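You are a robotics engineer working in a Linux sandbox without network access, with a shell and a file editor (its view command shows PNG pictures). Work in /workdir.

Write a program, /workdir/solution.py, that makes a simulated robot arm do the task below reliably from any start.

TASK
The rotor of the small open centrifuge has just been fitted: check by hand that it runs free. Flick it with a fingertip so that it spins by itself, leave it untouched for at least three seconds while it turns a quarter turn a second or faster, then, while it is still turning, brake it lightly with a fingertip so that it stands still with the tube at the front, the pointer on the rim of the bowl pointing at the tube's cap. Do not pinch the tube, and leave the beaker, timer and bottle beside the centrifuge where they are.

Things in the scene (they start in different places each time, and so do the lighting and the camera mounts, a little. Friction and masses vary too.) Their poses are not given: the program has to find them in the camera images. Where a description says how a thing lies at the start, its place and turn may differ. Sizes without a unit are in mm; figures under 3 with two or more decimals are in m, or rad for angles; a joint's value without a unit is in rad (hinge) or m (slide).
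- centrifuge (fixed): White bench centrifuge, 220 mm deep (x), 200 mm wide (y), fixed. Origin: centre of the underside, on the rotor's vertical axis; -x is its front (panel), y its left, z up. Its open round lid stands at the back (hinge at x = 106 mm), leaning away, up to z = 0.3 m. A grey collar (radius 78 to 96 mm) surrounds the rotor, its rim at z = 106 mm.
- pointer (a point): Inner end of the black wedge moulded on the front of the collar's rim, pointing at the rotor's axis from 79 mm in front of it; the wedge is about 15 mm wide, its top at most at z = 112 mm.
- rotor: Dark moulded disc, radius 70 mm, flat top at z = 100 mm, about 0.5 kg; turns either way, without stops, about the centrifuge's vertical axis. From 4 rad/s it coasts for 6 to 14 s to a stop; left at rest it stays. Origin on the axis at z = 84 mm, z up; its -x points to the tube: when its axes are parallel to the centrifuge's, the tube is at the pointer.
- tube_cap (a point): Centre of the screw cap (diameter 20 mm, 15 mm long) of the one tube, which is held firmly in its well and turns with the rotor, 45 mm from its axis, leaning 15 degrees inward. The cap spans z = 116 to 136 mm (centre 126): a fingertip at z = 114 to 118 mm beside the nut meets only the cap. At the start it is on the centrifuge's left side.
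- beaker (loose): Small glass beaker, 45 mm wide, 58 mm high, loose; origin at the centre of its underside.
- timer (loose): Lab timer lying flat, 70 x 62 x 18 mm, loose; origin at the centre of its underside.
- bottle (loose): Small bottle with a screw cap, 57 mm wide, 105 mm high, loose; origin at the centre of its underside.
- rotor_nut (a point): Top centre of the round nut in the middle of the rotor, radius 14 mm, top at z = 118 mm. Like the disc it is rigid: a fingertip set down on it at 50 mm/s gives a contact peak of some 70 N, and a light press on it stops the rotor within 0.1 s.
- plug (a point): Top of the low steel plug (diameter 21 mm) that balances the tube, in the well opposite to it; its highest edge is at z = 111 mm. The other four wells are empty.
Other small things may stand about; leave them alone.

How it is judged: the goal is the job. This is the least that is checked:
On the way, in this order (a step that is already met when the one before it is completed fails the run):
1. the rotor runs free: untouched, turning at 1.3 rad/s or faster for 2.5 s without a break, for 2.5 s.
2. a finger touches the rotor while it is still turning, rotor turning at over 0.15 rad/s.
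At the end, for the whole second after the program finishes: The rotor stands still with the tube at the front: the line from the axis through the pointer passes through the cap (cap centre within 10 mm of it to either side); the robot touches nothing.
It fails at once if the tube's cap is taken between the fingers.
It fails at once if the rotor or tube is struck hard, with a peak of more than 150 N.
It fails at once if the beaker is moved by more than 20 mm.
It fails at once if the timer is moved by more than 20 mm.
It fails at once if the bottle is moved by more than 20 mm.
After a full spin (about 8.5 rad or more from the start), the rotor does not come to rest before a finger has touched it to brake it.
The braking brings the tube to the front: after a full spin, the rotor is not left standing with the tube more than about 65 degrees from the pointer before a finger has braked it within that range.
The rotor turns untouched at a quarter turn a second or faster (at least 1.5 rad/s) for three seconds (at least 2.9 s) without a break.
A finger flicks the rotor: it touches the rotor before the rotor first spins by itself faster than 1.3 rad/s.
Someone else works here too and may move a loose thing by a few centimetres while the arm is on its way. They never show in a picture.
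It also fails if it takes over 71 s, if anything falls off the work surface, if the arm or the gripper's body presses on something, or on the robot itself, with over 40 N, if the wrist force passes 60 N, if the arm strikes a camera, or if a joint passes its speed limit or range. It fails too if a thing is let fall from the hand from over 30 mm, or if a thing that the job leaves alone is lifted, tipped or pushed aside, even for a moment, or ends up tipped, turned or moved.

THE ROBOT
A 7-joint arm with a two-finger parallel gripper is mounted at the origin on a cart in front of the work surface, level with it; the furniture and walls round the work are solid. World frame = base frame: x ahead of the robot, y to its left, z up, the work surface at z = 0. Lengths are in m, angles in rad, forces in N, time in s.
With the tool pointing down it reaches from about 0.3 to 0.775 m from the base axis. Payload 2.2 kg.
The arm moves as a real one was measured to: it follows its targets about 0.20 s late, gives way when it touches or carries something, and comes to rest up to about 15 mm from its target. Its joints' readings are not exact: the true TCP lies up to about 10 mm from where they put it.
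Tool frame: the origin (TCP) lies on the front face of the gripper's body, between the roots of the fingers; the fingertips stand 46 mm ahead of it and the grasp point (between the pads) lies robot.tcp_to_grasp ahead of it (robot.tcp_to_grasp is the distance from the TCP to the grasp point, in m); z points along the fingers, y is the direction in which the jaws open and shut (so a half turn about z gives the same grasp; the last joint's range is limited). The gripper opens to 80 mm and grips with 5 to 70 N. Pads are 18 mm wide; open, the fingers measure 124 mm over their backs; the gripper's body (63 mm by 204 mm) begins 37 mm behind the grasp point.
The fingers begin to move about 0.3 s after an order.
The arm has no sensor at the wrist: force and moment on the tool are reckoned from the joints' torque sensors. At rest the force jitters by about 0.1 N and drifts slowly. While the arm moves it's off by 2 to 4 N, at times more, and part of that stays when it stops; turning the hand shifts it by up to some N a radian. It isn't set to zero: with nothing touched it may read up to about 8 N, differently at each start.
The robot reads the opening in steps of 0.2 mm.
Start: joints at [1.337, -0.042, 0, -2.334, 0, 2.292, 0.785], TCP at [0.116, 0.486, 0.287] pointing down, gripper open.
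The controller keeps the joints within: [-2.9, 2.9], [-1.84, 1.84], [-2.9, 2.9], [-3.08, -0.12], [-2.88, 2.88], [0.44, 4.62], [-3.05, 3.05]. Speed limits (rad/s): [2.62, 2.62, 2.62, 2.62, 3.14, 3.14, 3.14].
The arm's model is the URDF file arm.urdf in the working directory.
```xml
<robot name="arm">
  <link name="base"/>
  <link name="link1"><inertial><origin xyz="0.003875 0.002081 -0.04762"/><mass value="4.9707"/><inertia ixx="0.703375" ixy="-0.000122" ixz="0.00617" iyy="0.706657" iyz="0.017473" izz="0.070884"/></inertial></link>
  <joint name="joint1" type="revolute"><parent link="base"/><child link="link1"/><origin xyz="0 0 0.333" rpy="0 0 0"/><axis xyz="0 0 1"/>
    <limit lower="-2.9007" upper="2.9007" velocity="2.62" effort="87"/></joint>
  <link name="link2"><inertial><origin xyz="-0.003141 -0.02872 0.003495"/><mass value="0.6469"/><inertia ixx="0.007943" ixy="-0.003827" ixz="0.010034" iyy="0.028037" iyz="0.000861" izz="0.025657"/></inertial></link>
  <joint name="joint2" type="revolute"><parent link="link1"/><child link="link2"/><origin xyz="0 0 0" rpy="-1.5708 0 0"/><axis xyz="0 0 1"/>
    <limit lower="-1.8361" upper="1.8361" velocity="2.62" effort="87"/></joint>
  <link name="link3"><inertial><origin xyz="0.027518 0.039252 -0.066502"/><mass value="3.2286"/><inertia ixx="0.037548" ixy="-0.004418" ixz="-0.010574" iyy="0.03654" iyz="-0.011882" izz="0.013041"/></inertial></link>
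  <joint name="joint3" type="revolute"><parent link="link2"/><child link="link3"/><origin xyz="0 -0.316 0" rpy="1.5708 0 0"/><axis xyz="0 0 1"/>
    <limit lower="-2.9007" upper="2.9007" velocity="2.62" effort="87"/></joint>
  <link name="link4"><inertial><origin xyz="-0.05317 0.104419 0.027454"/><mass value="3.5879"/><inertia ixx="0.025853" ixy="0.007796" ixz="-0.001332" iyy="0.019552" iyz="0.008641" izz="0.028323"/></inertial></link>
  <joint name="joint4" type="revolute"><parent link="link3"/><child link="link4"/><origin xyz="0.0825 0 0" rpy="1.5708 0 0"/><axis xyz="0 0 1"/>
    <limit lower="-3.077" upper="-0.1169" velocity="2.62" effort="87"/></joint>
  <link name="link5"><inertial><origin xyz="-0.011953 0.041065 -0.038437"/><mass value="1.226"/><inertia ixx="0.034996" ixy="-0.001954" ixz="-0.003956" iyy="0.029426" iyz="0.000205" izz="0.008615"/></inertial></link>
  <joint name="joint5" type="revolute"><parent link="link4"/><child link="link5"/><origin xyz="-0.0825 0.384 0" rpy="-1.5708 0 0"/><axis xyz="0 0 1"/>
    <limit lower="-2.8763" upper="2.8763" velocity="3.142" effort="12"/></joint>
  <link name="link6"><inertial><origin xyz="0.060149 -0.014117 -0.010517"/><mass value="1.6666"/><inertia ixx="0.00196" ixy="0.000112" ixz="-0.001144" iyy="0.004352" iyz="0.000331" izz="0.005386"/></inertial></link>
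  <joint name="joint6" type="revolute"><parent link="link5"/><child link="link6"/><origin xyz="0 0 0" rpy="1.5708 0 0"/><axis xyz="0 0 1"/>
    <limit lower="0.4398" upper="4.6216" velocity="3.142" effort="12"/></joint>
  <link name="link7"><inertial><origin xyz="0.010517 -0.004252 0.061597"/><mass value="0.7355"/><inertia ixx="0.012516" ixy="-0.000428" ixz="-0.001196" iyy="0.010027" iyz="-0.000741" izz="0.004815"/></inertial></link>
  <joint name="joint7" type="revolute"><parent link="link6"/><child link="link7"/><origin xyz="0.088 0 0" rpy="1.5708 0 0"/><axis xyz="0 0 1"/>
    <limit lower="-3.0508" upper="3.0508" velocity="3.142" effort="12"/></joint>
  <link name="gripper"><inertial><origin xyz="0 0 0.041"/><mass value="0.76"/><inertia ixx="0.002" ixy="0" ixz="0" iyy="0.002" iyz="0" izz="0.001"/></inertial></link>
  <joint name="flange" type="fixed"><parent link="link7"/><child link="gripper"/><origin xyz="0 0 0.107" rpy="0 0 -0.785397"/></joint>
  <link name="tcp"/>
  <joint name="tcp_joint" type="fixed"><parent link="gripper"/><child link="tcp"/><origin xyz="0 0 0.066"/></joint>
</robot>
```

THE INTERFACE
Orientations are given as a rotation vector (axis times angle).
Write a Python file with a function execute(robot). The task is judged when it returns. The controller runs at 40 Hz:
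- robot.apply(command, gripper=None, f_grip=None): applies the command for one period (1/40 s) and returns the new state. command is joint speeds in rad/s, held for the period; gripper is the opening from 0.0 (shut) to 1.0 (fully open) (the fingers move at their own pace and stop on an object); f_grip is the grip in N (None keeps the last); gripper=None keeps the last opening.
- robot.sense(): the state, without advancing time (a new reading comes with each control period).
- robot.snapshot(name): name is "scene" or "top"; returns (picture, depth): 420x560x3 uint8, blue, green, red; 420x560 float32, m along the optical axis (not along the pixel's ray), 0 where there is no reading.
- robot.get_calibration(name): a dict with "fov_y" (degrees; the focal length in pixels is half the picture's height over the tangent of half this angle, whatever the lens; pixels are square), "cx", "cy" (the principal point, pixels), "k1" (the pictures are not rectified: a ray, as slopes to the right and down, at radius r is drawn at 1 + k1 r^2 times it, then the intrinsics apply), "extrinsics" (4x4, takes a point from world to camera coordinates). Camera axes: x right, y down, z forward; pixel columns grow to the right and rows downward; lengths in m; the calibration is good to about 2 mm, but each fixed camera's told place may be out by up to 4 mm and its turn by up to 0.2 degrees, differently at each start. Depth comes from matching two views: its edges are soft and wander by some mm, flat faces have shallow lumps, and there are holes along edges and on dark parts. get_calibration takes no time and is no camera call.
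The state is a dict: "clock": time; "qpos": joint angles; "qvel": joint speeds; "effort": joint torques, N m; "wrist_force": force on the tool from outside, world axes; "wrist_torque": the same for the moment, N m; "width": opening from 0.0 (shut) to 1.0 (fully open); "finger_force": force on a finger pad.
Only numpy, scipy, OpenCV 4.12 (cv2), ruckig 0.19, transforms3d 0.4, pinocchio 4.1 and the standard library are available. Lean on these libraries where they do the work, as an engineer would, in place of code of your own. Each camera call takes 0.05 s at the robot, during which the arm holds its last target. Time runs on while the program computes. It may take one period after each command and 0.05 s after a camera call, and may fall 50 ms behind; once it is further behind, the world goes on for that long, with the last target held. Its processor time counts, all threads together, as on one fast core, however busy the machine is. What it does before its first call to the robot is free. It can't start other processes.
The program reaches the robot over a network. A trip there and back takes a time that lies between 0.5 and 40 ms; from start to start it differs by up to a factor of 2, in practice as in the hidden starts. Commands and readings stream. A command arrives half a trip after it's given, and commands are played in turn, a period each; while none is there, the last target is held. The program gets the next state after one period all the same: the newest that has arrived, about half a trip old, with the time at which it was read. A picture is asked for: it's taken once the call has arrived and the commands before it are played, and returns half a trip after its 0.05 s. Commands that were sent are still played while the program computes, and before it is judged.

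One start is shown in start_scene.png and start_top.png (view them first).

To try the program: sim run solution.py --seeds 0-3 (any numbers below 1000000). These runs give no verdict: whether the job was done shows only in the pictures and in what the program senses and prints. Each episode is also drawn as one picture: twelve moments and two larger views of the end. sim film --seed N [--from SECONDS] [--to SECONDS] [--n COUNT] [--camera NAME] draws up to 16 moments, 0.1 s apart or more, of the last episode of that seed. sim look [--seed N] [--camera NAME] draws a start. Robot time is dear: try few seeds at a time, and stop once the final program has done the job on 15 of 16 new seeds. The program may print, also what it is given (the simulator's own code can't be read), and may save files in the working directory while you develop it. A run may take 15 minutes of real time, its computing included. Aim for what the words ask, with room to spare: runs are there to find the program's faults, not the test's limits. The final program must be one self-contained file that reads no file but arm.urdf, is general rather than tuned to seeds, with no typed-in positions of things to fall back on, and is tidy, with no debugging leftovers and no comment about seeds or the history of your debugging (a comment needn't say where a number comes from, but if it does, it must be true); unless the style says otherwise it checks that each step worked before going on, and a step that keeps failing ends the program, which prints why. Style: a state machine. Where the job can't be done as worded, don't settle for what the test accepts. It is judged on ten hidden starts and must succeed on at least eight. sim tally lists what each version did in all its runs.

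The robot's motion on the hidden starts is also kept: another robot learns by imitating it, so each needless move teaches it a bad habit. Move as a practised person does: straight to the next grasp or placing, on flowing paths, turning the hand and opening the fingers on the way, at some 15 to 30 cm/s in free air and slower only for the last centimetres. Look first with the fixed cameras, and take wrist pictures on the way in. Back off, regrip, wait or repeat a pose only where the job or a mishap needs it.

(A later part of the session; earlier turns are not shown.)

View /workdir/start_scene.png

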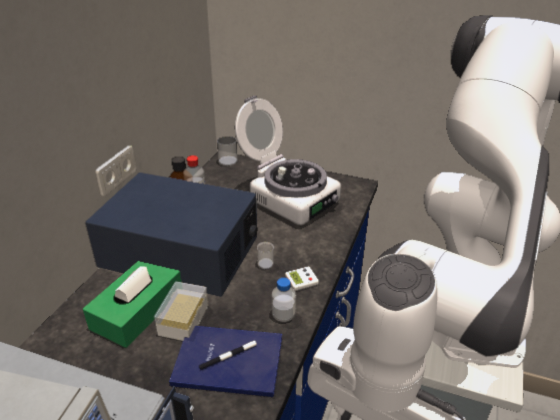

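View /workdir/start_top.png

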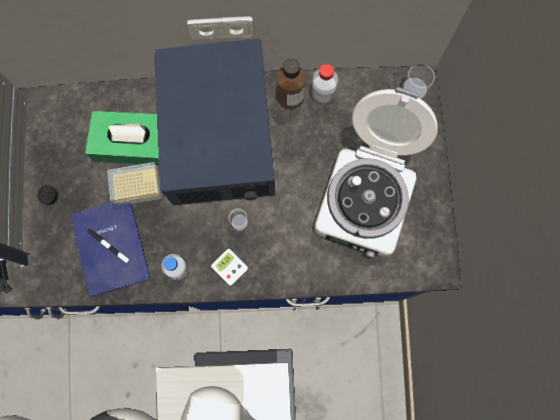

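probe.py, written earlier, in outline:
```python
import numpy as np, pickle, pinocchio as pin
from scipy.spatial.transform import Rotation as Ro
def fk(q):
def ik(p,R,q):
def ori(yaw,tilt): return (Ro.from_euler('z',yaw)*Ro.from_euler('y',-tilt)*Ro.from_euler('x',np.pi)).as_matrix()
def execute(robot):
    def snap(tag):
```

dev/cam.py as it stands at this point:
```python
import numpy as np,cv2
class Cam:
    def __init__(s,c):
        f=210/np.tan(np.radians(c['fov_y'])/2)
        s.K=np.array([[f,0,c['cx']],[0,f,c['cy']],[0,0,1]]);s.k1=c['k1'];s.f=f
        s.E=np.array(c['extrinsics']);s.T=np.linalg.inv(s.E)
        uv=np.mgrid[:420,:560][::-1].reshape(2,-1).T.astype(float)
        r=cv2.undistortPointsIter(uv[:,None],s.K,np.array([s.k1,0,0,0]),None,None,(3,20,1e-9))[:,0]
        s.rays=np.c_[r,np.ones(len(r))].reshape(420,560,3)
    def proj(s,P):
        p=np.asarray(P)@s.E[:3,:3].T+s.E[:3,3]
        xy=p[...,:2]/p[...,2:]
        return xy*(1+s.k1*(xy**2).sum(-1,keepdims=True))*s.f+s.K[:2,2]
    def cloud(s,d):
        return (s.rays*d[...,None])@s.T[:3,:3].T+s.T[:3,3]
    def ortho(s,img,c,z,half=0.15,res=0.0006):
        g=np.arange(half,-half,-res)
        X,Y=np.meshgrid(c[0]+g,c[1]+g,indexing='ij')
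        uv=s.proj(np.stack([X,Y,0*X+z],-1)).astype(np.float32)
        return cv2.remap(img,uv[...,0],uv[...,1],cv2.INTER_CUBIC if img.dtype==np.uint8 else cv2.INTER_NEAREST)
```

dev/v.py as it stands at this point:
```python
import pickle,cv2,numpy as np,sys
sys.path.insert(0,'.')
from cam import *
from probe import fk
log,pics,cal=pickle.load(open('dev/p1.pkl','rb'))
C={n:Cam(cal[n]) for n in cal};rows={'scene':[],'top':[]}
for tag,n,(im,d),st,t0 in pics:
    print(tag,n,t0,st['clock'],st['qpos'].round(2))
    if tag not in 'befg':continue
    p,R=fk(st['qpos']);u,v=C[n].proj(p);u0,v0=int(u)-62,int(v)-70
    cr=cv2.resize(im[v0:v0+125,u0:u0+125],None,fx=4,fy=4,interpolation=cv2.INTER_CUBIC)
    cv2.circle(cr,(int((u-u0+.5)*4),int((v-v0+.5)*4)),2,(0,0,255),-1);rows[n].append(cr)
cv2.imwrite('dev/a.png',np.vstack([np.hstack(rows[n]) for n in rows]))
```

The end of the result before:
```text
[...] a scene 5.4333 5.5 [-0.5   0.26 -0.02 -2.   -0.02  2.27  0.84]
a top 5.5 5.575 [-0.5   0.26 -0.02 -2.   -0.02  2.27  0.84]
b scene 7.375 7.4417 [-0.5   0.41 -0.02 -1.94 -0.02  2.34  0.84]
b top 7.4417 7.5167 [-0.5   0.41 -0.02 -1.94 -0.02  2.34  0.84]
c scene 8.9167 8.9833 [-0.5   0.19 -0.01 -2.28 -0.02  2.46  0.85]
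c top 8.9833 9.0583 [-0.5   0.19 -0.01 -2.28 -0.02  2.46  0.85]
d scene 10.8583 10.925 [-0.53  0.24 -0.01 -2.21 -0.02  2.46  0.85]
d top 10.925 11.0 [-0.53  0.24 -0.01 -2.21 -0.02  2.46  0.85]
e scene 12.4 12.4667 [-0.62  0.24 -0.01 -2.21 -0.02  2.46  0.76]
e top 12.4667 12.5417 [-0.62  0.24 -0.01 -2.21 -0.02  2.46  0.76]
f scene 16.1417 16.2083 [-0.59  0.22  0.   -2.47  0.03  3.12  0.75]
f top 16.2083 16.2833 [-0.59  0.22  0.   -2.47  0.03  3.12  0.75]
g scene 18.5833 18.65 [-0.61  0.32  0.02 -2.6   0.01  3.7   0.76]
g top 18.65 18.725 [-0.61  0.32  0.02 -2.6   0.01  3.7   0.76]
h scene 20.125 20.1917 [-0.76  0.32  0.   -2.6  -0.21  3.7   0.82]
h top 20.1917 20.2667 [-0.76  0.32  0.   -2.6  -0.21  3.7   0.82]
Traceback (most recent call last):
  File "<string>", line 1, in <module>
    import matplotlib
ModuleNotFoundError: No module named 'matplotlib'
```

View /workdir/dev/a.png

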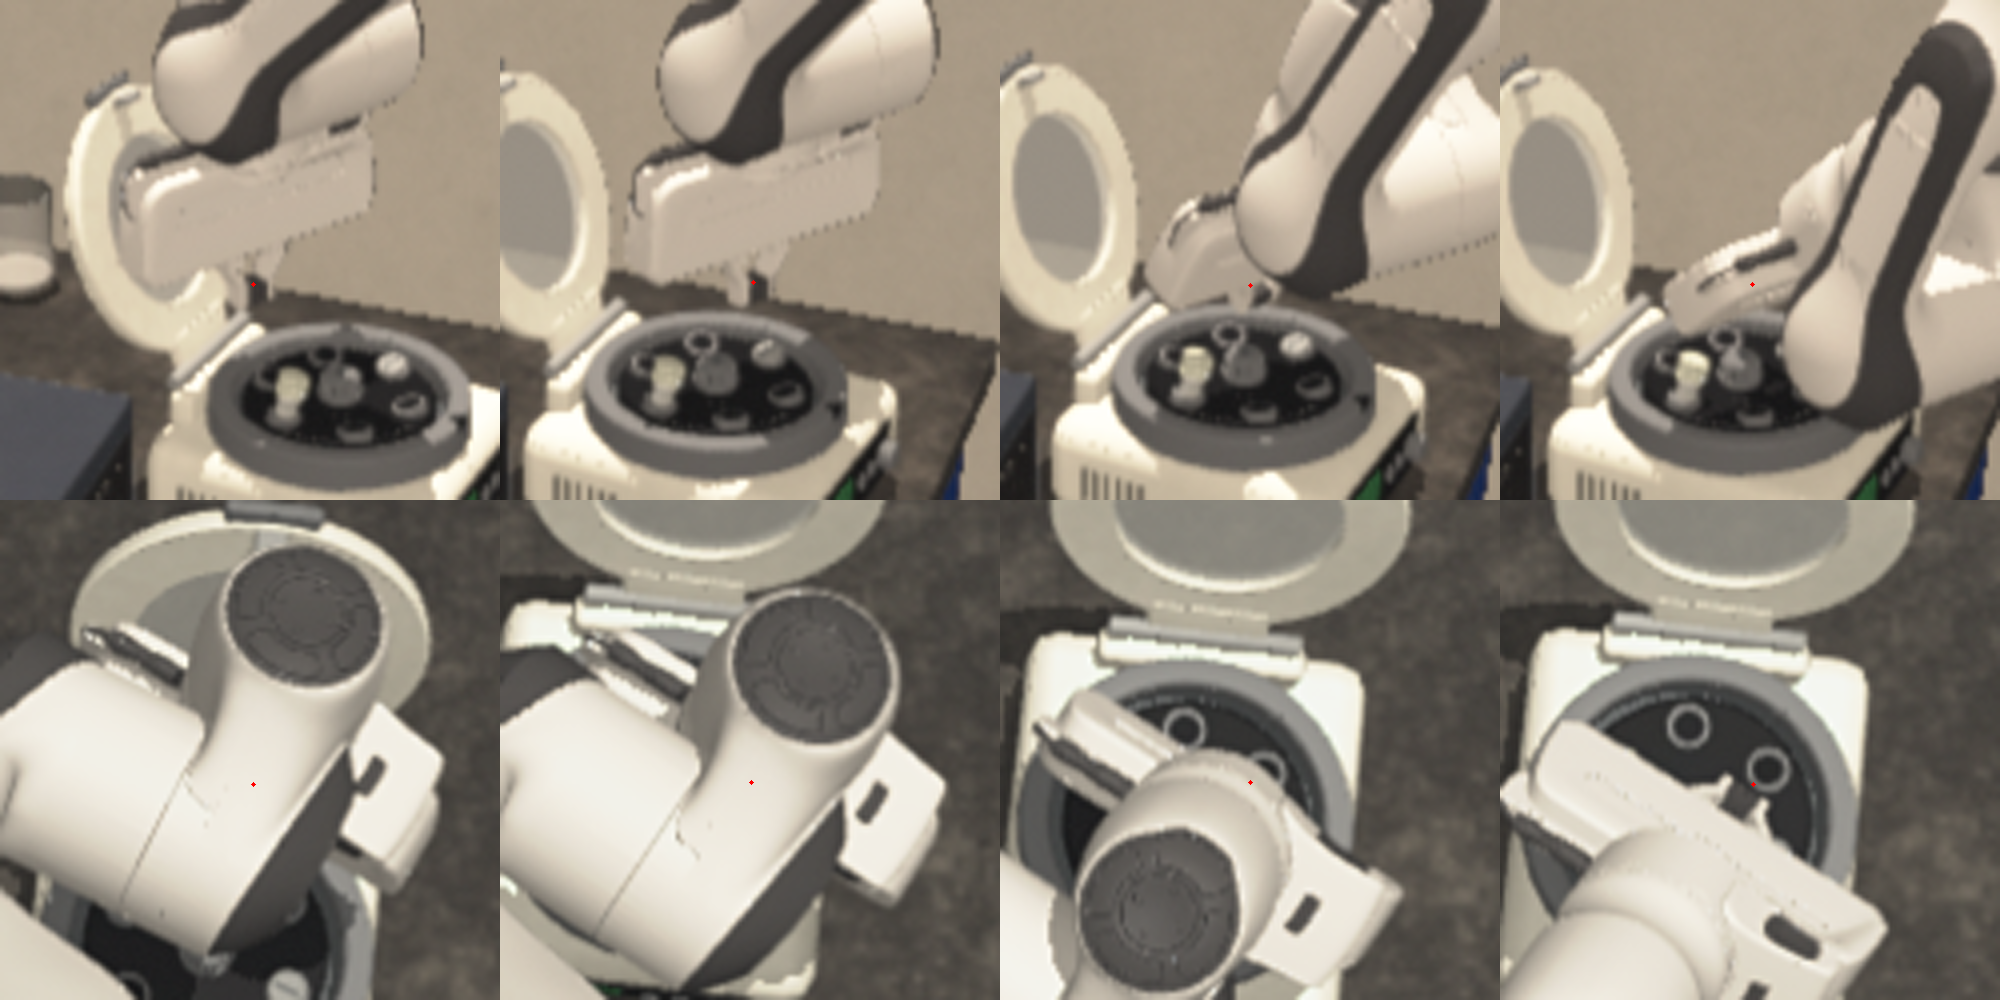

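```bash
cd /workdir; cat > dev/plot.py <<'E'
import numpy as np,cv2
def plot(panels,fn,W=1600,H=230):
    out=[]
    cols=[(200,0,0),(0,0,220),(0,150,0),(150,0,150),(0,140,200),(90,90,90),(200,200,0)]
    for title,series in panels:
        im=np.full((H,W,3),255,np.uint8)
        xs=np.concatenate([s[0] for s in series]);ys=np.concatenate([s[1] for s in series])
        x0,x1,y0,y1=xs.min(),xs.max(),ys.min(),ys.max()+1e-9
        f=lambda x,y:np.c_[60+(x-x0)/(x1-x0)*(W-70),H-20-(y-y0)/(y1-y0)*(H-35)]
        for y in np.linspace(y0,y1,5):
            v=int(f(x0,y)[0,1]);cv2.line(im,(60,v),(W,v),(225,)*3);cv2.putText(im,'%.3g'%y,(0,v),0,.4,(0,0,0))
        for x in np.linspace(x0,x1,11):
            u=int(f(x,y0)[0,0]);cv2.line(im,(u,0),(u,H),(225,)*3);cv2.putText(im,'%.2f'%x,(u-20,H-4),0,.4,(0,0,0))
        for s,c in zip(series,cols):
            P=f(np.array(s[0]),np.array(s[1]))
            if len(s)>2:
                for p in P: cv2.circle(im,(int(p[0]),int(p[1])),2,c,-1)
            else: cv2.polylines(im,[(P*8).astype(np.int32)],False,c,1,cv2.LINE_AA,3)
        cv2.putText(im,title,(70,14),0,.5,(0,0,0));out.append(im)
    cv2.imwrite(fn,np.vstack(out))
E
cat > dev/v.py <<'E'
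import pickle,cv2,numpy as np,sys
sys.path.insert(0,'.')
from plot import plot
from probe import fk
log,pics,cal=pickle.load(open('dev/p1.pkl','rb'))
t=np.array([s['clock'] for q,s in log]);Q=np.array([q for q,s in log]);A=np.array([s['qpos'] for q,s in log]);V=np.array([s['qvel'] for q,s in log])
print(np.round(np.diff(t)[:12],4),np.round(np.diff(t)[205:220],4))
U=np.gradient(Q,axis=0)*40
pn=[('q%d err (lag .2)'%(j+1),[(t,A[:,j]-np.interp(t-.2,t,Q[:,j])),(t,U[:,j]*.03),(t,V[:,j]*.03)]) for j in range(7)]
E=np.array([fk(a)[0]-fk(np.array([np.interp(x-.2,t,Q[:,j]) for j in range(7)]))[0] for a,x in zip(A,t)])
pn.append(('cart',[(t,E[:,k]*1e3) for k in range(3)]))
plot(pn,'dev/a.png',1900)
E
python dev/v.py
```

View /workdir/dev/a.png

```text
[0.025 0.025 0.025 0.025 0.025 0.025 0.025 0.025 0.025 0.025 0.025 0.025] [0.025  0.025  0.025  0.025  0.025  0.025  0.1667 0.025  0.025  0.025
 0.025  0.025  0.025  0.025  0.025 ]
```

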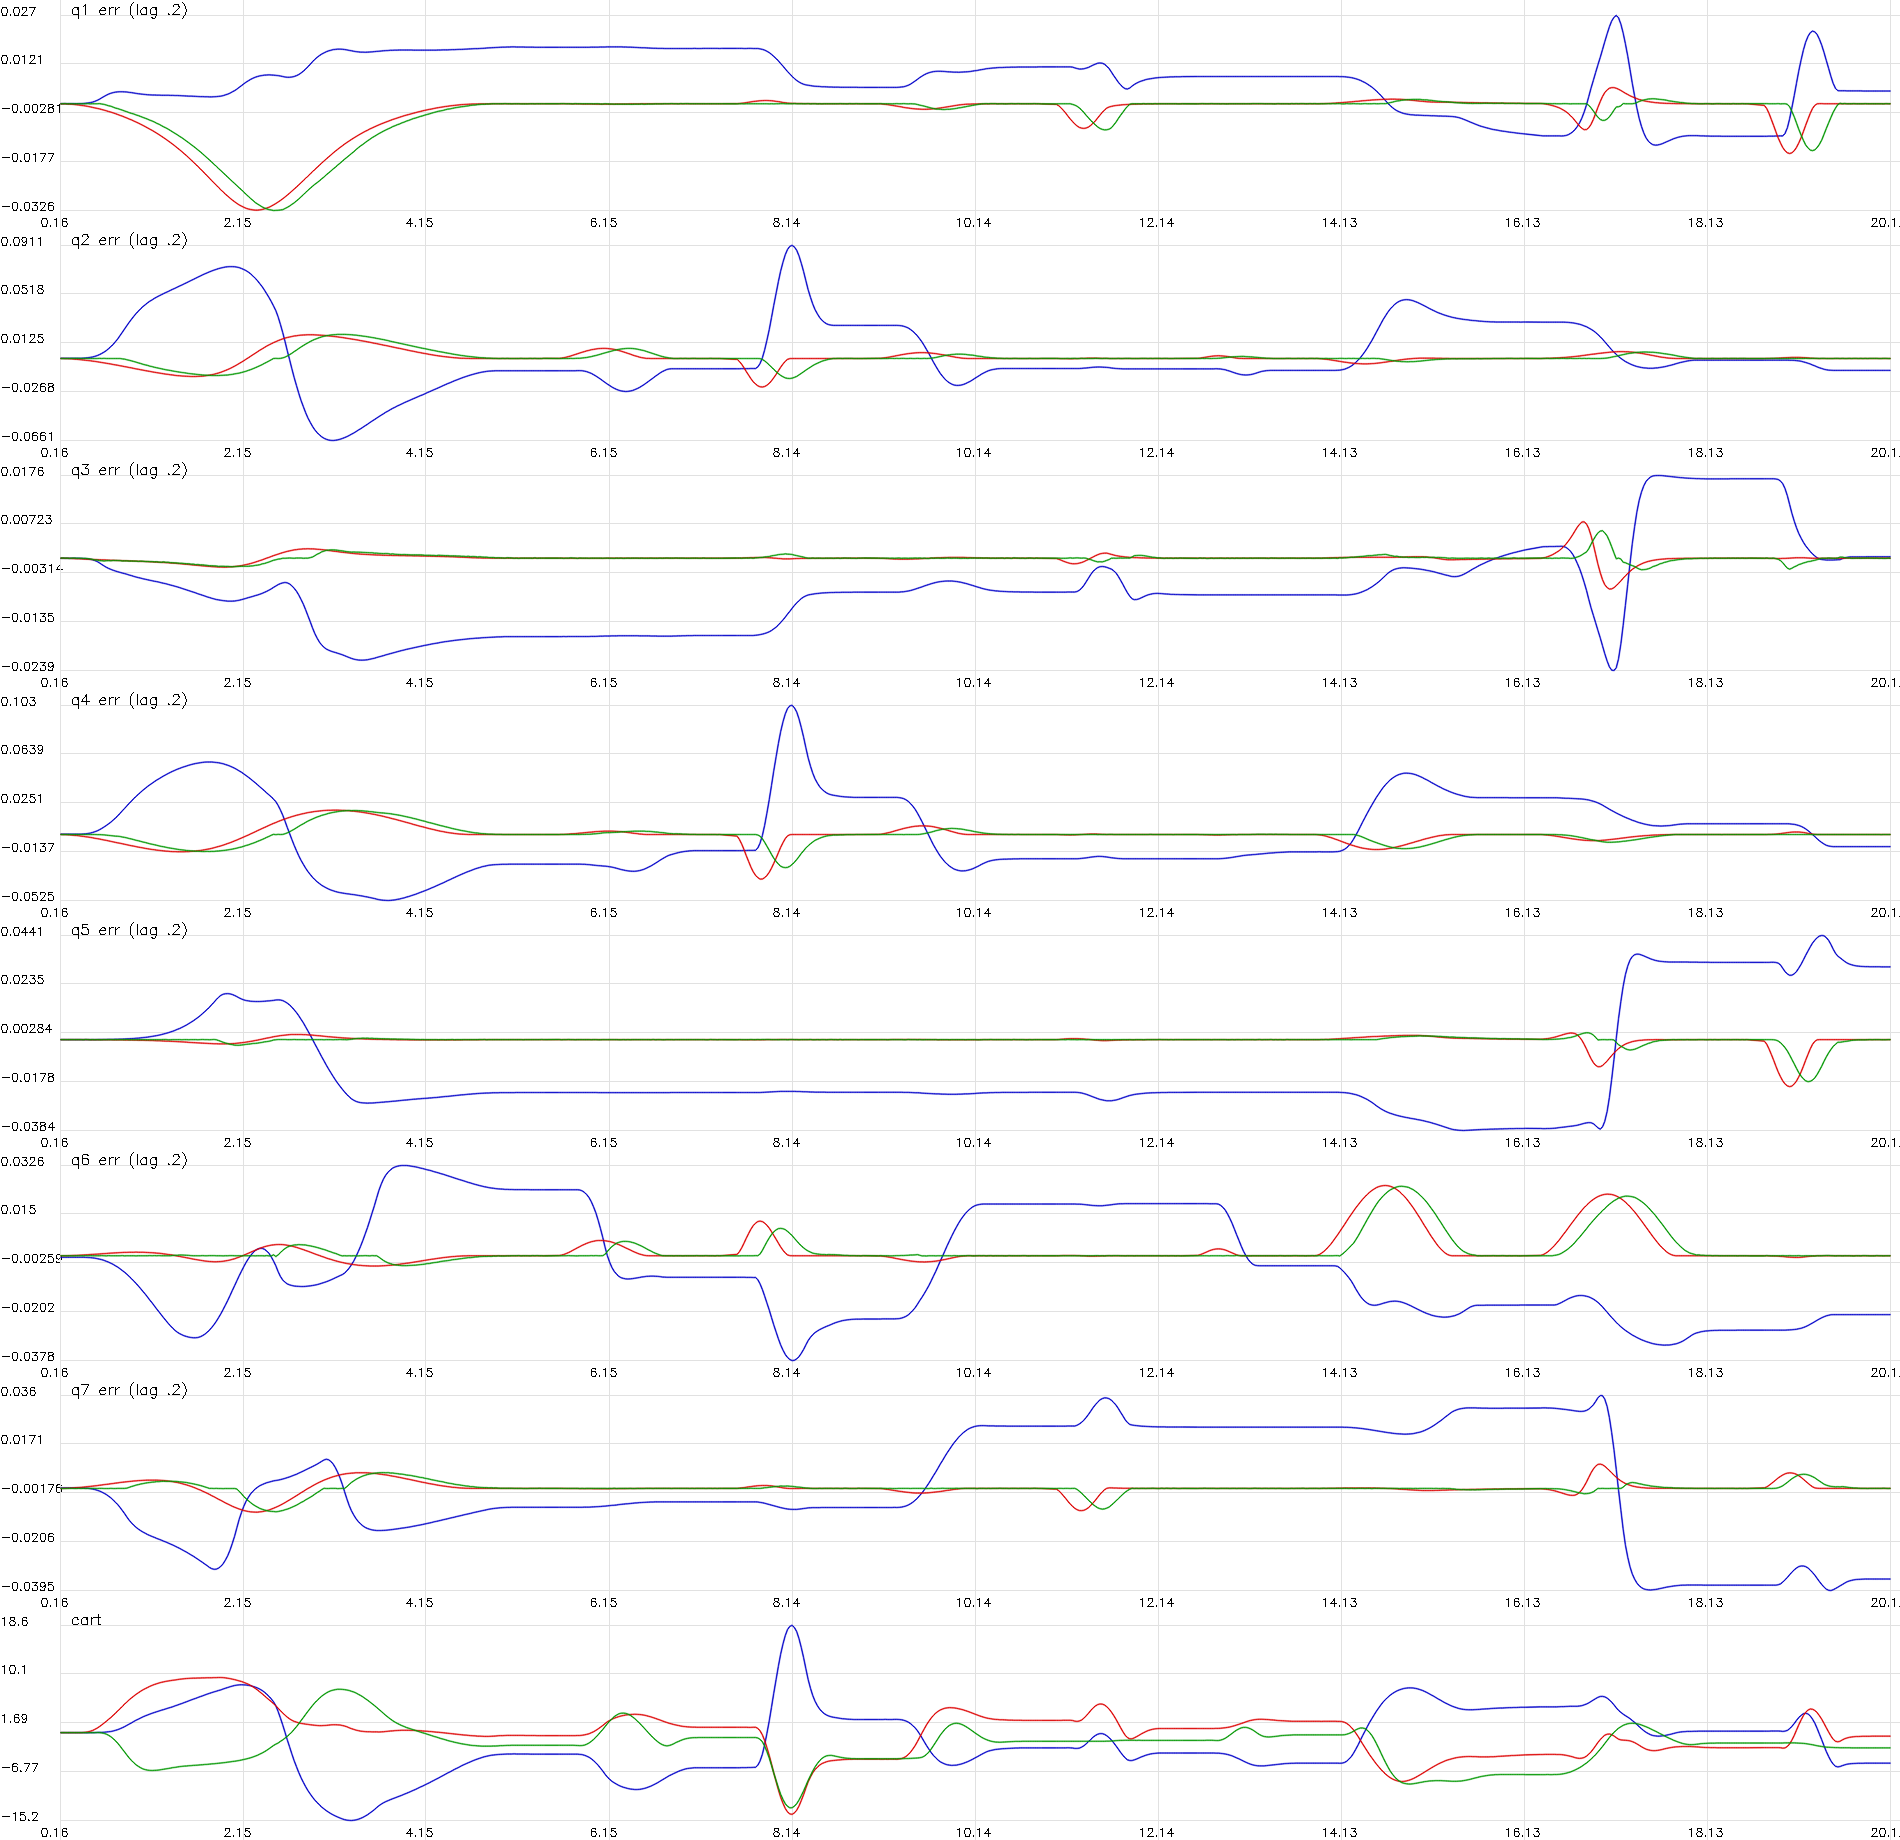

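```bash
cd /workdir; cat > dev/fit.py <<'E'
import pickle,cv2,numpy as np,sys,pinocchio as pin
sys.path.insert(0,'.')
from plot import plot
from probe import fk,M,D,F
np.set_printoptions(precision=3,suppress=True,linewidth=170)
log,pics,cal=pickle.load(open('dev/p1.pkl','rb'))
t=np.array([s['clock'] for q,s in log]);Q=np.array([q for q,s in log]);A=np.array([s['qpos'] for q,s in log]);V=np.array([s['qvel'] for q,s in log])
Ef=np.array([s['effort'] for q,s in log])
Ac=np.gradient(V,t,axis=0)
G=np.array([pin.computeGeneralizedGravity(M,D,a).copy() for a in A])
ID=np.array([pin.rnea(M,D,a,v,c).copy() for a,v,c in zip(A,V,Ac)])-G
best=None
for off in (0,-.066,-.173):
  Js=[]
  for a in A:
    R=fk(a)[1];J=pin.computeFrameJacobian(M,D,a,F,pin.LOCAL_WORLD_ALIGNED).copy();J[:3]+=np.cross(J[3:].T,R[:,2]*off).T;Js.append(J)
  Js=np.array(Js);Pl=np.einsum('nki,nkj->nij',Js[:,:3],Js[:,:3]);Pr=np.einsum('nki,nkj->nij',Js[:,3:],Js[:,3:])
  for d in np.arange(0,.2,.0125):
    e=np.stack([np.interp(t-d,t,Q[:,j]) for j in range(7)],1)-A
    X=[];Y=[]
    for j in range(7):
        m=np.abs(V[:,j])>.02
        x=np.zeros((len(t),39))
        x[:,j]=e[:,j];x[:,7+j]=-V[:,j];x[:,14+j]=-np.sign(V[:,j]);x[:,21+j]=-1;x[:,28+j]=-Ac[:,j]
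        mv=lambda P,v:np.einsum('ni,ni->n',P[:,j],v)
        x[:,35]=mv(Pl,e);x[:,36]=mv(Pr,e);x[:,37]=-mv(Pl,V);x[:,38]=-mv(Pr,V)
        X.append(x[m]);Y.append(ID[m,j])
    X=np.vstack(X);Y=np.concatenate(Y)
    # normalise: linear Cartesian stiffness fixed at 750, inertia scale free
    Z=np.c_[np.delete(X,35,1),-Y];p=np.linalg.lstsq(Z,-750*X[:,35],rcond=None)[0];r=np.std(Z@p+750*X[:,35])
    print(off,round(d,4),round(r,4))
    if best is None or r<best[0]:best=(r,off,d,p)
r,off,d,p=best;print(r,off,d,p[:35].reshape(5,7),p[35:],sep='\n')
plot([('eff%d'%j,[(t,Ef[:,j]-G[:,j]),(t,ID[:,j]),(t,V[:,j])]) for j in range(7)],'dev/a.png')
E
python dev/fit.py
```

```text
0 0.0 0.7507
0 0.0125 0.6501
0 0.025 0.5425
0 0.0375 0.4438
0 0.05 0.3481
0 0.0625 0.2783
0 0.075 0.2361
0 0.0875 0.2302
0 0.1 0.2511
0 0.1125 0.2784
0 0.125 0.312
0 0.1375 0.3383
0 0.15 0.366
0 0.1625 0.3852
0 0.175 0.4054
0 0.1875 0.4184
-0.066 0.0 0.6826
-0.066 0.0125 0.5872
-0.066 0.025 0.485
-0.066 0.0375 0.3905
-0.066 0.05 0.2983
-0.066 0.0625 0.2306
-0.066 0.075 0.1924
-0.066 0.0875 0.1918
-0.066 0.1 0.2183
-0.066 0.1125 0.2476
-0.066 0.125 0.2816
-0.066 0.1375 0.3066
-0.066 0.15 0.3325
-0.066 0.1625 0.3497
-0.066 0.175 0.3676
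-0.066 0.1875 0.3787
-0.173 0.0 0.6873
-0.173 0.0125 0.6082
-0.173 0.025 0.5287
-0.173 0.0375 0.4597
-0.173 0.05 0.3993
-0.173 0.0625 0.3591
-0.173 0.075 0.3383
-0.173 0.0875 0.3345
-0.173 0.1 0.3443
-0.173 0.1125 0.3564
-0.173 0.125 0.3734
-0.173 0.1375 0.3859
-0.173 0.15 0.4004
-0.173 0.1625 0.4095
-0.173 0.175 0.4199
-0.173 0.1875 0.4255
0.19180712402068445
-0.066
0.08750000000000001
[[19.733 54.692 70.959 47.569 59.795 35.596 14.705]
 [ 2.746 13.919  9.377 10.74   6.081  3.436  2.279]
 [ 0.9    2.098  0.635  1.694  2.043  0.996  0.694]
 [-0.283 -2.108 -0.104  0.688  0.193  0.317  0.197]
 [-0.05   0.368  0.064  0.242  0.054  0.003  0.074]]
[34.2   68.289  4.093  1.76 ]
```

```bash
cd /workdir; cat > probe2.py <<'E'
import numpy as np, pickle, pinocchio as pin
E
sed -n '2,/^def ori/p' probe.py >> probe2.py; cat >> probe2.py <<'E'
def execute(robot):
    log=[];pics=[]
    def snap(tag,cams=('scene','top')):
        for n in cams:
            t0=robot.sense()['clock'];im=robot.snapshot(n);pics.append((tag,n,im,robot.sense(),t0))
    snap('start')
    S=dict(q=robot.sense()['qpos'].copy());p,R=fk(S['q']);S['x']=np.r_[p,1.337,0]
    def send(q):
        t0=robot.sense()['clock'];st=robot.apply((q-S['q'])*40,gripper=0.0,f_grip=20);S['q']=q;log.append((q,st))
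    def go(x,T,hold=0.6):
        x0=S['x'];x=np.array(x);n=int(T*40)
        for i in range(n+int(hold*40)):
            s=min(1,(i+1)/n);s=s**3*(10-15*s+6*s*s);y=x0+(x-x0)*s
            send(ik(y[:3],ori(*y[3:]),S['q']))
        S['x']=x
    go([.41,-.25,.27,-.4,0],3.5);snap('a')
    rg=np.random.default_rng();w=rg.uniform(.8,7,(5,7));ph=rg.uniform(0,7,(5,7));q0=S['q'].copy()
    amp=np.array([.1,.09,.1,.12,.2,.2,.25])/np.maximum(w,2)*.9
    for i in range(560):
        t=i/40;send(q0+min(1,t,(559-i)/40)*(amp*np.sin(w*t+ph)).sum(0))
    go([.41,-.25,.27,-.4,0],.1);snap('b')
    x0=S['x'].copy()
    for i in range(60):
        send(ik(x0[:3]+[0,.003*(i+1),0],ori(*x0[3:]),S['q']))
        if i in (20,30,40,50): snap('m',('top',))
    for i in range(24): send(S['q'])
    snap('c')
    pickle.dump((log,pics,{n:robot.get_calibration(n) for n in ('scene','top')}),open('dev/p2_%d.pkl'%rg.integers(1e6),'wb'))
E
sim run probe2.py --seeds 6-7; ls dev
```

```text
seed 6: ran (23.19 s, 0.05 s of it while the program computed)
  peaks (forces smoothed over 0.04 s; joint_speed as a share of its limit): {'wrist_N': 2.25, 'joint_speed': 0.54}
seed 7: ran (23.1 s)
  peaks (forces smoothed over 0.04 s; joint_speed as a share of its limit): {'wrist_N': 2.15, 'joint_speed': 0.54}
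seed 6 drawn, picture: /workdir/pics/film_9_6.png
seed 7 drawn, picture: /workdir/pics/film_9_7.png
2 run
a.png
b.png
cam.py
fit.py
p1.pkl
p2_192635.pkl
p2_329486.pkl
plot.py
start_17519001.pkl
start_17519166.pkl
start_17519178.pkl
start_17519314.pkl
start_17524959.pkl
start_17524980.pkl
v.py
```

```bash
cd /workdir; cat > dev/fit.py <<'E'
import pickle,cv2,numpy as np,sys,glob,pinocchio as pin
sys.path.insert(0,'.')
from plot import plot
from probe import fk,M,D,F
np.set_printoptions(precision=3,suppress=True,linewidth=170)
for fn in sorted(glob.glob('dev/p2_*')):
  log,pics,cal=pickle.load(open(fn,'rb'))
  print([round(p[3]['clock']-p[4],3) for p in pics])
  log=log[170:720]
  t=np.array([s['clock'] for q,s in log]);Q=np.array([q for q,s in log]);A=np.array([s['qpos'] for q,s in log]);V=np.array([s['qvel'] for q,s in log])
  Ef=np.array([s['effort'] for q,s in log])
  Ac=np.gradient(V,t,axis=0)
  G=np.array([pin.computeGeneralizedGravity(M,D,a).copy() for a in A])
  ID=np.array([pin.rnea(M,D,a,v,c).copy() for a,v,c in zip(A,V,Ac)])-G
  best=None
  for off in (0,-.066,-.1):
    Js=[]
    for a in A:
      R=fk(a)[1];J=pin.computeFrameJacobian(M,D,a,F,pin.LOCAL_WORLD_ALIGNED).copy();J[:3]+=np.cross(J[3:].T,R[:,2]*off).T;Js.append(J)
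    Js=np.array(Js);Pl=np.einsum('nki,nkj->nij',Js[:,:3],Js[:,:3]);Pr=np.einsum('nki,nkj->nij',Js[:,3:],Js[:,3:])
    for d in np.arange(0,.15,.005):
      e=np.stack([np.interp(t-d,t,Q[:,j]) for j in range(7)],1)-A
      X=[];Y=[]
      for j in range(7):
        m=(np.abs(V[:,j])>.04)&(t>t[0]+.3)
        x=np.zeros((len(t),39))
        x[:,j]=e[:,j];x[:,7+j]=-V[:,j];x[:,14+j]=-np.sign(V[:,j]);x[:,21+j]=-1;x[:,28+j]=-Ac[:,j]
        mv=lambda P,v:np.einsum('ni,ni->n',P[:,j],v)
        x[:,35]=mv(Pl,e);x[:,36]=mv(Pr,e);x[:,37]=-mv(Pl,V);x[:,38]=-mv(Pr,V)
        X.append(x[m]);Y.append(ID[m,j])
      X=np.vstack(X);Y=np.concatenate(Y)
      Z=np.c_[np.delete(X,35,1),-Y];p=np.linalg.lstsq(Z,-750*X[:,35],rcond=None)[0];r=np.std(Z@p+750*X[:,35])
      if best is None or r<best[0]:best=(r,off,d,p)
  r,off,d,p=best;print(r,off,d);print(p[:35].reshape(5,7),p[35:],sep='\n')
plot([('eff%d'%j,[(t,Ef[:,j]-G[:,j]),(t,ID[:,j]),(t,V[:,j])]) for j in range(7)],'dev/a.png')
E
python dev/fit.py
```

```text
[0.067, 0.075, 0.075, 0.075, 0.083, 0.075, 0.083, 0.083, 0.083, 0.083, 0.075, 0.075]
0.07256649714303554 -0.066 0.095
[[71.598 57.196 91.263 47.615 66.36  44.165 17.963]
 [ 8.768 14.626 10.735 10.957  6.835  4.042  2.153]
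 [ 1.438  1.985  1.181  1.781  2.249  1.137  0.751]
 [-0.34  -2.231 -0.192  0.684  0.24   0.193  0.026]
 [ 0.354  0.351  0.255  0.241  0.089  0.041  0.07 ]]
[28.281 68.6    3.761  1.802]
[0.067, 0.067, 0.075, 0.075, 0.075, 0.075, 0.075, 0.075, 0.083, 0.075, 0.075, 0.075]
0.08505765802773335 -0.066 0.095
[[71.017 52.512 90.008 46.511 65.401 44.855 17.857]
 [ 8.573 13.716 10.606 10.806  6.716  4.257  2.057]
 [ 1.436  1.959  1.158  1.753  2.225  1.096  0.768]
 [-0.338 -2.16  -0.195  0.675  0.234  0.181  0.015]
 [ 0.351  0.307  0.241  0.221  0.073  0.047  0.069]]
[28.133 68.955  3.736  1.802]
```

```bash
cd /workdir; cat > dev/v.py <<'E'
import pickle,cv2,numpy as np,sys,glob
sys.path.insert(0,'.')
from cam import *
from probe import fk
np.set_printoptions(precision=1,suppress=True,linewidth=170)
tiles=[]
for fn in ['dev/p1.pkl']+sorted(glob.glob('dev/p2_*')):
  log,pics,cal=pickle.load(open(fn,'rb'));C={n:Cam(cal[n]) for n in cal}
  for tag,n,(im,d),st,t0 in pics:
    if (tag=='start')!=(n=='scene') or tag in 'fgh':continue
    p,R=fk(st['qpos']);L=(C[n].cloud(d)-p)@R
    m=(d>0)&(np.hypot(L[...,0],L[...,1])<.06)&(L[...,2]<-.27)&(L[...,2]>-.35)&(im.max(2)<130)
    c=L[m].mean(0);k=m&(np.hypot(L[...,0]-c[0],L[...,1]-c[1])<.025)
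    pl=np.linalg.lstsq(np.c_[L[k][:,:2]-c[:2],np.ones(k.sum())],L[k][:,2],rcond=None)[0]
    print(fn[-10:],tag,n,m.sum(),c*1e3,pl*1e3,np.std(L[k][:,2])*1e3,(st['qvel']@st['qvel'])**.5)
    if tag in('start','a','b','c'):
      g=np.arange(-.06,.06,.0004);X,Y=np.meshgrid(g,g);uv=C[n].proj(np.stack([X,Y,0*X-.3],-1)@R.T+p).astype(np.float32)
      z=cv2.applyColorMap(np.clip((-L[...,2]-.27)/.05*255,0,255).astype(np.uint8),cv2.COLORMAP_JET)
      tiles.append(np.vstack([cv2.remap(a,uv[...,0],uv[...,1],cv2.INTER_LINEAR) for a in (im,z)]))
cv2.imwrite('dev/a.png',np.vstack([np.hstack(tiles[:6]),np.hstack(tiles[6:12])]))
# lid profile, box
d=pickle.load(open(sorted(glob.glob('dev/start_*'))[2],'rb'));c=Cam(d['top'][1]);P=c.cloud(d['top'][0][1]).reshape(-1,3)
L=P-[.458,-.287,0];a=-.12;x=L[:,0]*np.cos(a)+L[:,1]*np.sin(a);y=-L[:,0]*np.sin(a)+L[:,1]*np.cos(a)
for z in np.arange(.12,.31,.02):
    m=(abs(L[:,2]-z)<.005)&(abs(y)<.1)&(x>.09)&(x<.28);print(round(z,2),np.percentile(x[m],[3,50])*1e3 if m.any() else '')
m=(abs(P[:,2]-.16)<.01)&(abs(P[:,1])<.15)&(P[:,0]<.85)&(P[:,0]>.4);print(np.percentile(P[m],[.5,50,99.5],axis=0)*1e3)
E
python dev/v.py
```

View /workdir/dev/a.png

```text
dev/p1.pkl start scene 2865 [   4.4    1.  -283.9] [ 247.4   17.7 -285.5] 3.387530272980671 0.002610324215043915
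dev/p1.pkl a top 1133 [  -6.7   -1.9 -286.8] [ 174.5   47.3 -288.4] 2.7709827635251756 0.001792084681875008
dev/p1.pkl b top 960 [  -8.4   -2.7 -287.1] [ 246.1    0.3 -288.8] 3.5552845297117925 0.0009630508674643519
dev/p1.pkl c top 990 [  -8.3   -1.  -288. ] [ 213.3   24.7 -289.4] 3.201618610297489 0.0020266625690744658
dev/p1.pkl d top 1010 [  -8.6   -1.7 -286.8] [ 191.6  -16.8 -288.3] 2.8858930486322736 0.002359808028347306
dev/p1.pkl e top 965 [  -9.1   -2.6 -287.9] [ 238.5 -108.3 -289.7] 3.764384302270603 0.0011855667464795278
192635.pkl start scene 2793 [   5.9    0.9 -289.7] [ 256.9    0.5 -291.2] 3.404132517298273 0.003309382667319977
192635.pkl a top 1326 [  -2.2    0.6 -291.1] [ 197.4   34.5 -293.1] 2.993765998673326 0.0019821579878054607
192635.pkl b top 1284 [  -2.8    1.  -291.4] [ 162.3   57.9 -293. ] 2.6738806939652826 0.0022611989164199324
192635.pkl m top 1282 [   0.5    8.7 -291.2] [ 233.1   17.3 -292.7] 3.314003244398221 0.4087500865383856
192635.pkl m top 1274 [  -0.7    6.1 -291.8] [ 208.5   30.3 -293.7] 3.095455086971958 0.34161785917836246
192635.pkl m top 1291 [  -0.2    8.  -291.8] [ 168.9   -2.7 -293.3] 2.571592381714611 0.35512801275570327
192635.pkl m top 1319 [   0.8    8.1 -290.5] [ 196.5   -8.3 -291.9] 2.902822895702926 0.3580752048719146
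192635.pkl c top 1318 [  -1.4    3.  -289.9] [ 124.4   -6.6 -291.3] 2.289189619905663 0.0014773607757451713
329486.pkl start scene 2964 [   4.8   -3.5 -285. ] [ 246.9    6.6 -286.4] 3.3735367813979904 0.0022832134083789726
329486.pkl a top 1449 [  -2.2   -0.5 -288.3] [ 184.7    7.2 -289.7] 2.7840019113670453 0.0024686672625623307
329486.pkl b top 1372 [  -3.4   -0.8 -288.6] [ 173.3   41.9 -290.2] 2.6950083026300233 0.0023826939935728416
329486.pkl m top 1412 [  -0.6    6.3 -288.2] [ 142.2   23.6 -289.8] 2.4175013910871654 0.3980011522465756
329486.pkl m top 1453 [  -0.     5.2 -288.4] [ 144.6    0.9 -290.1] 2.444768283665178 0.33846795675181984
329486.pkl m top 1410 [  -0.2    7.2 -288.3] [ 177.8  -21.3 -289.5] 2.741855865192875 0.3570099342305275
329486.pkl m top 1423 [  -0.9    6.4 -287.5] [ 213.7  -14.5 -289.3] 3.108092928653712 0.34924574482632476
329486.pkl c top 1444 [  -1.3    2.2 -288. ] [ 202.2  -58.2 -289.5] 3.043858313724445 0.001842354531512424
0.12 [101.7 108.8]
0.14 [112.6 118.2]
0.16 [124.5 130. ]
0.18 [132.5 137.3]
0.2 [138.9 145.5]
0.22 [147.  155.7]
0.24 [155.  163.2]
0.26 [163.2 169.1]
0.28 [164.9 174.4]
0.3 [176.2 176.2]
[[ 547.1 -129.4  150.2]
 [ 689.2   -5.4  155.7]
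 [ 848.5  115.1  163.2]]
```

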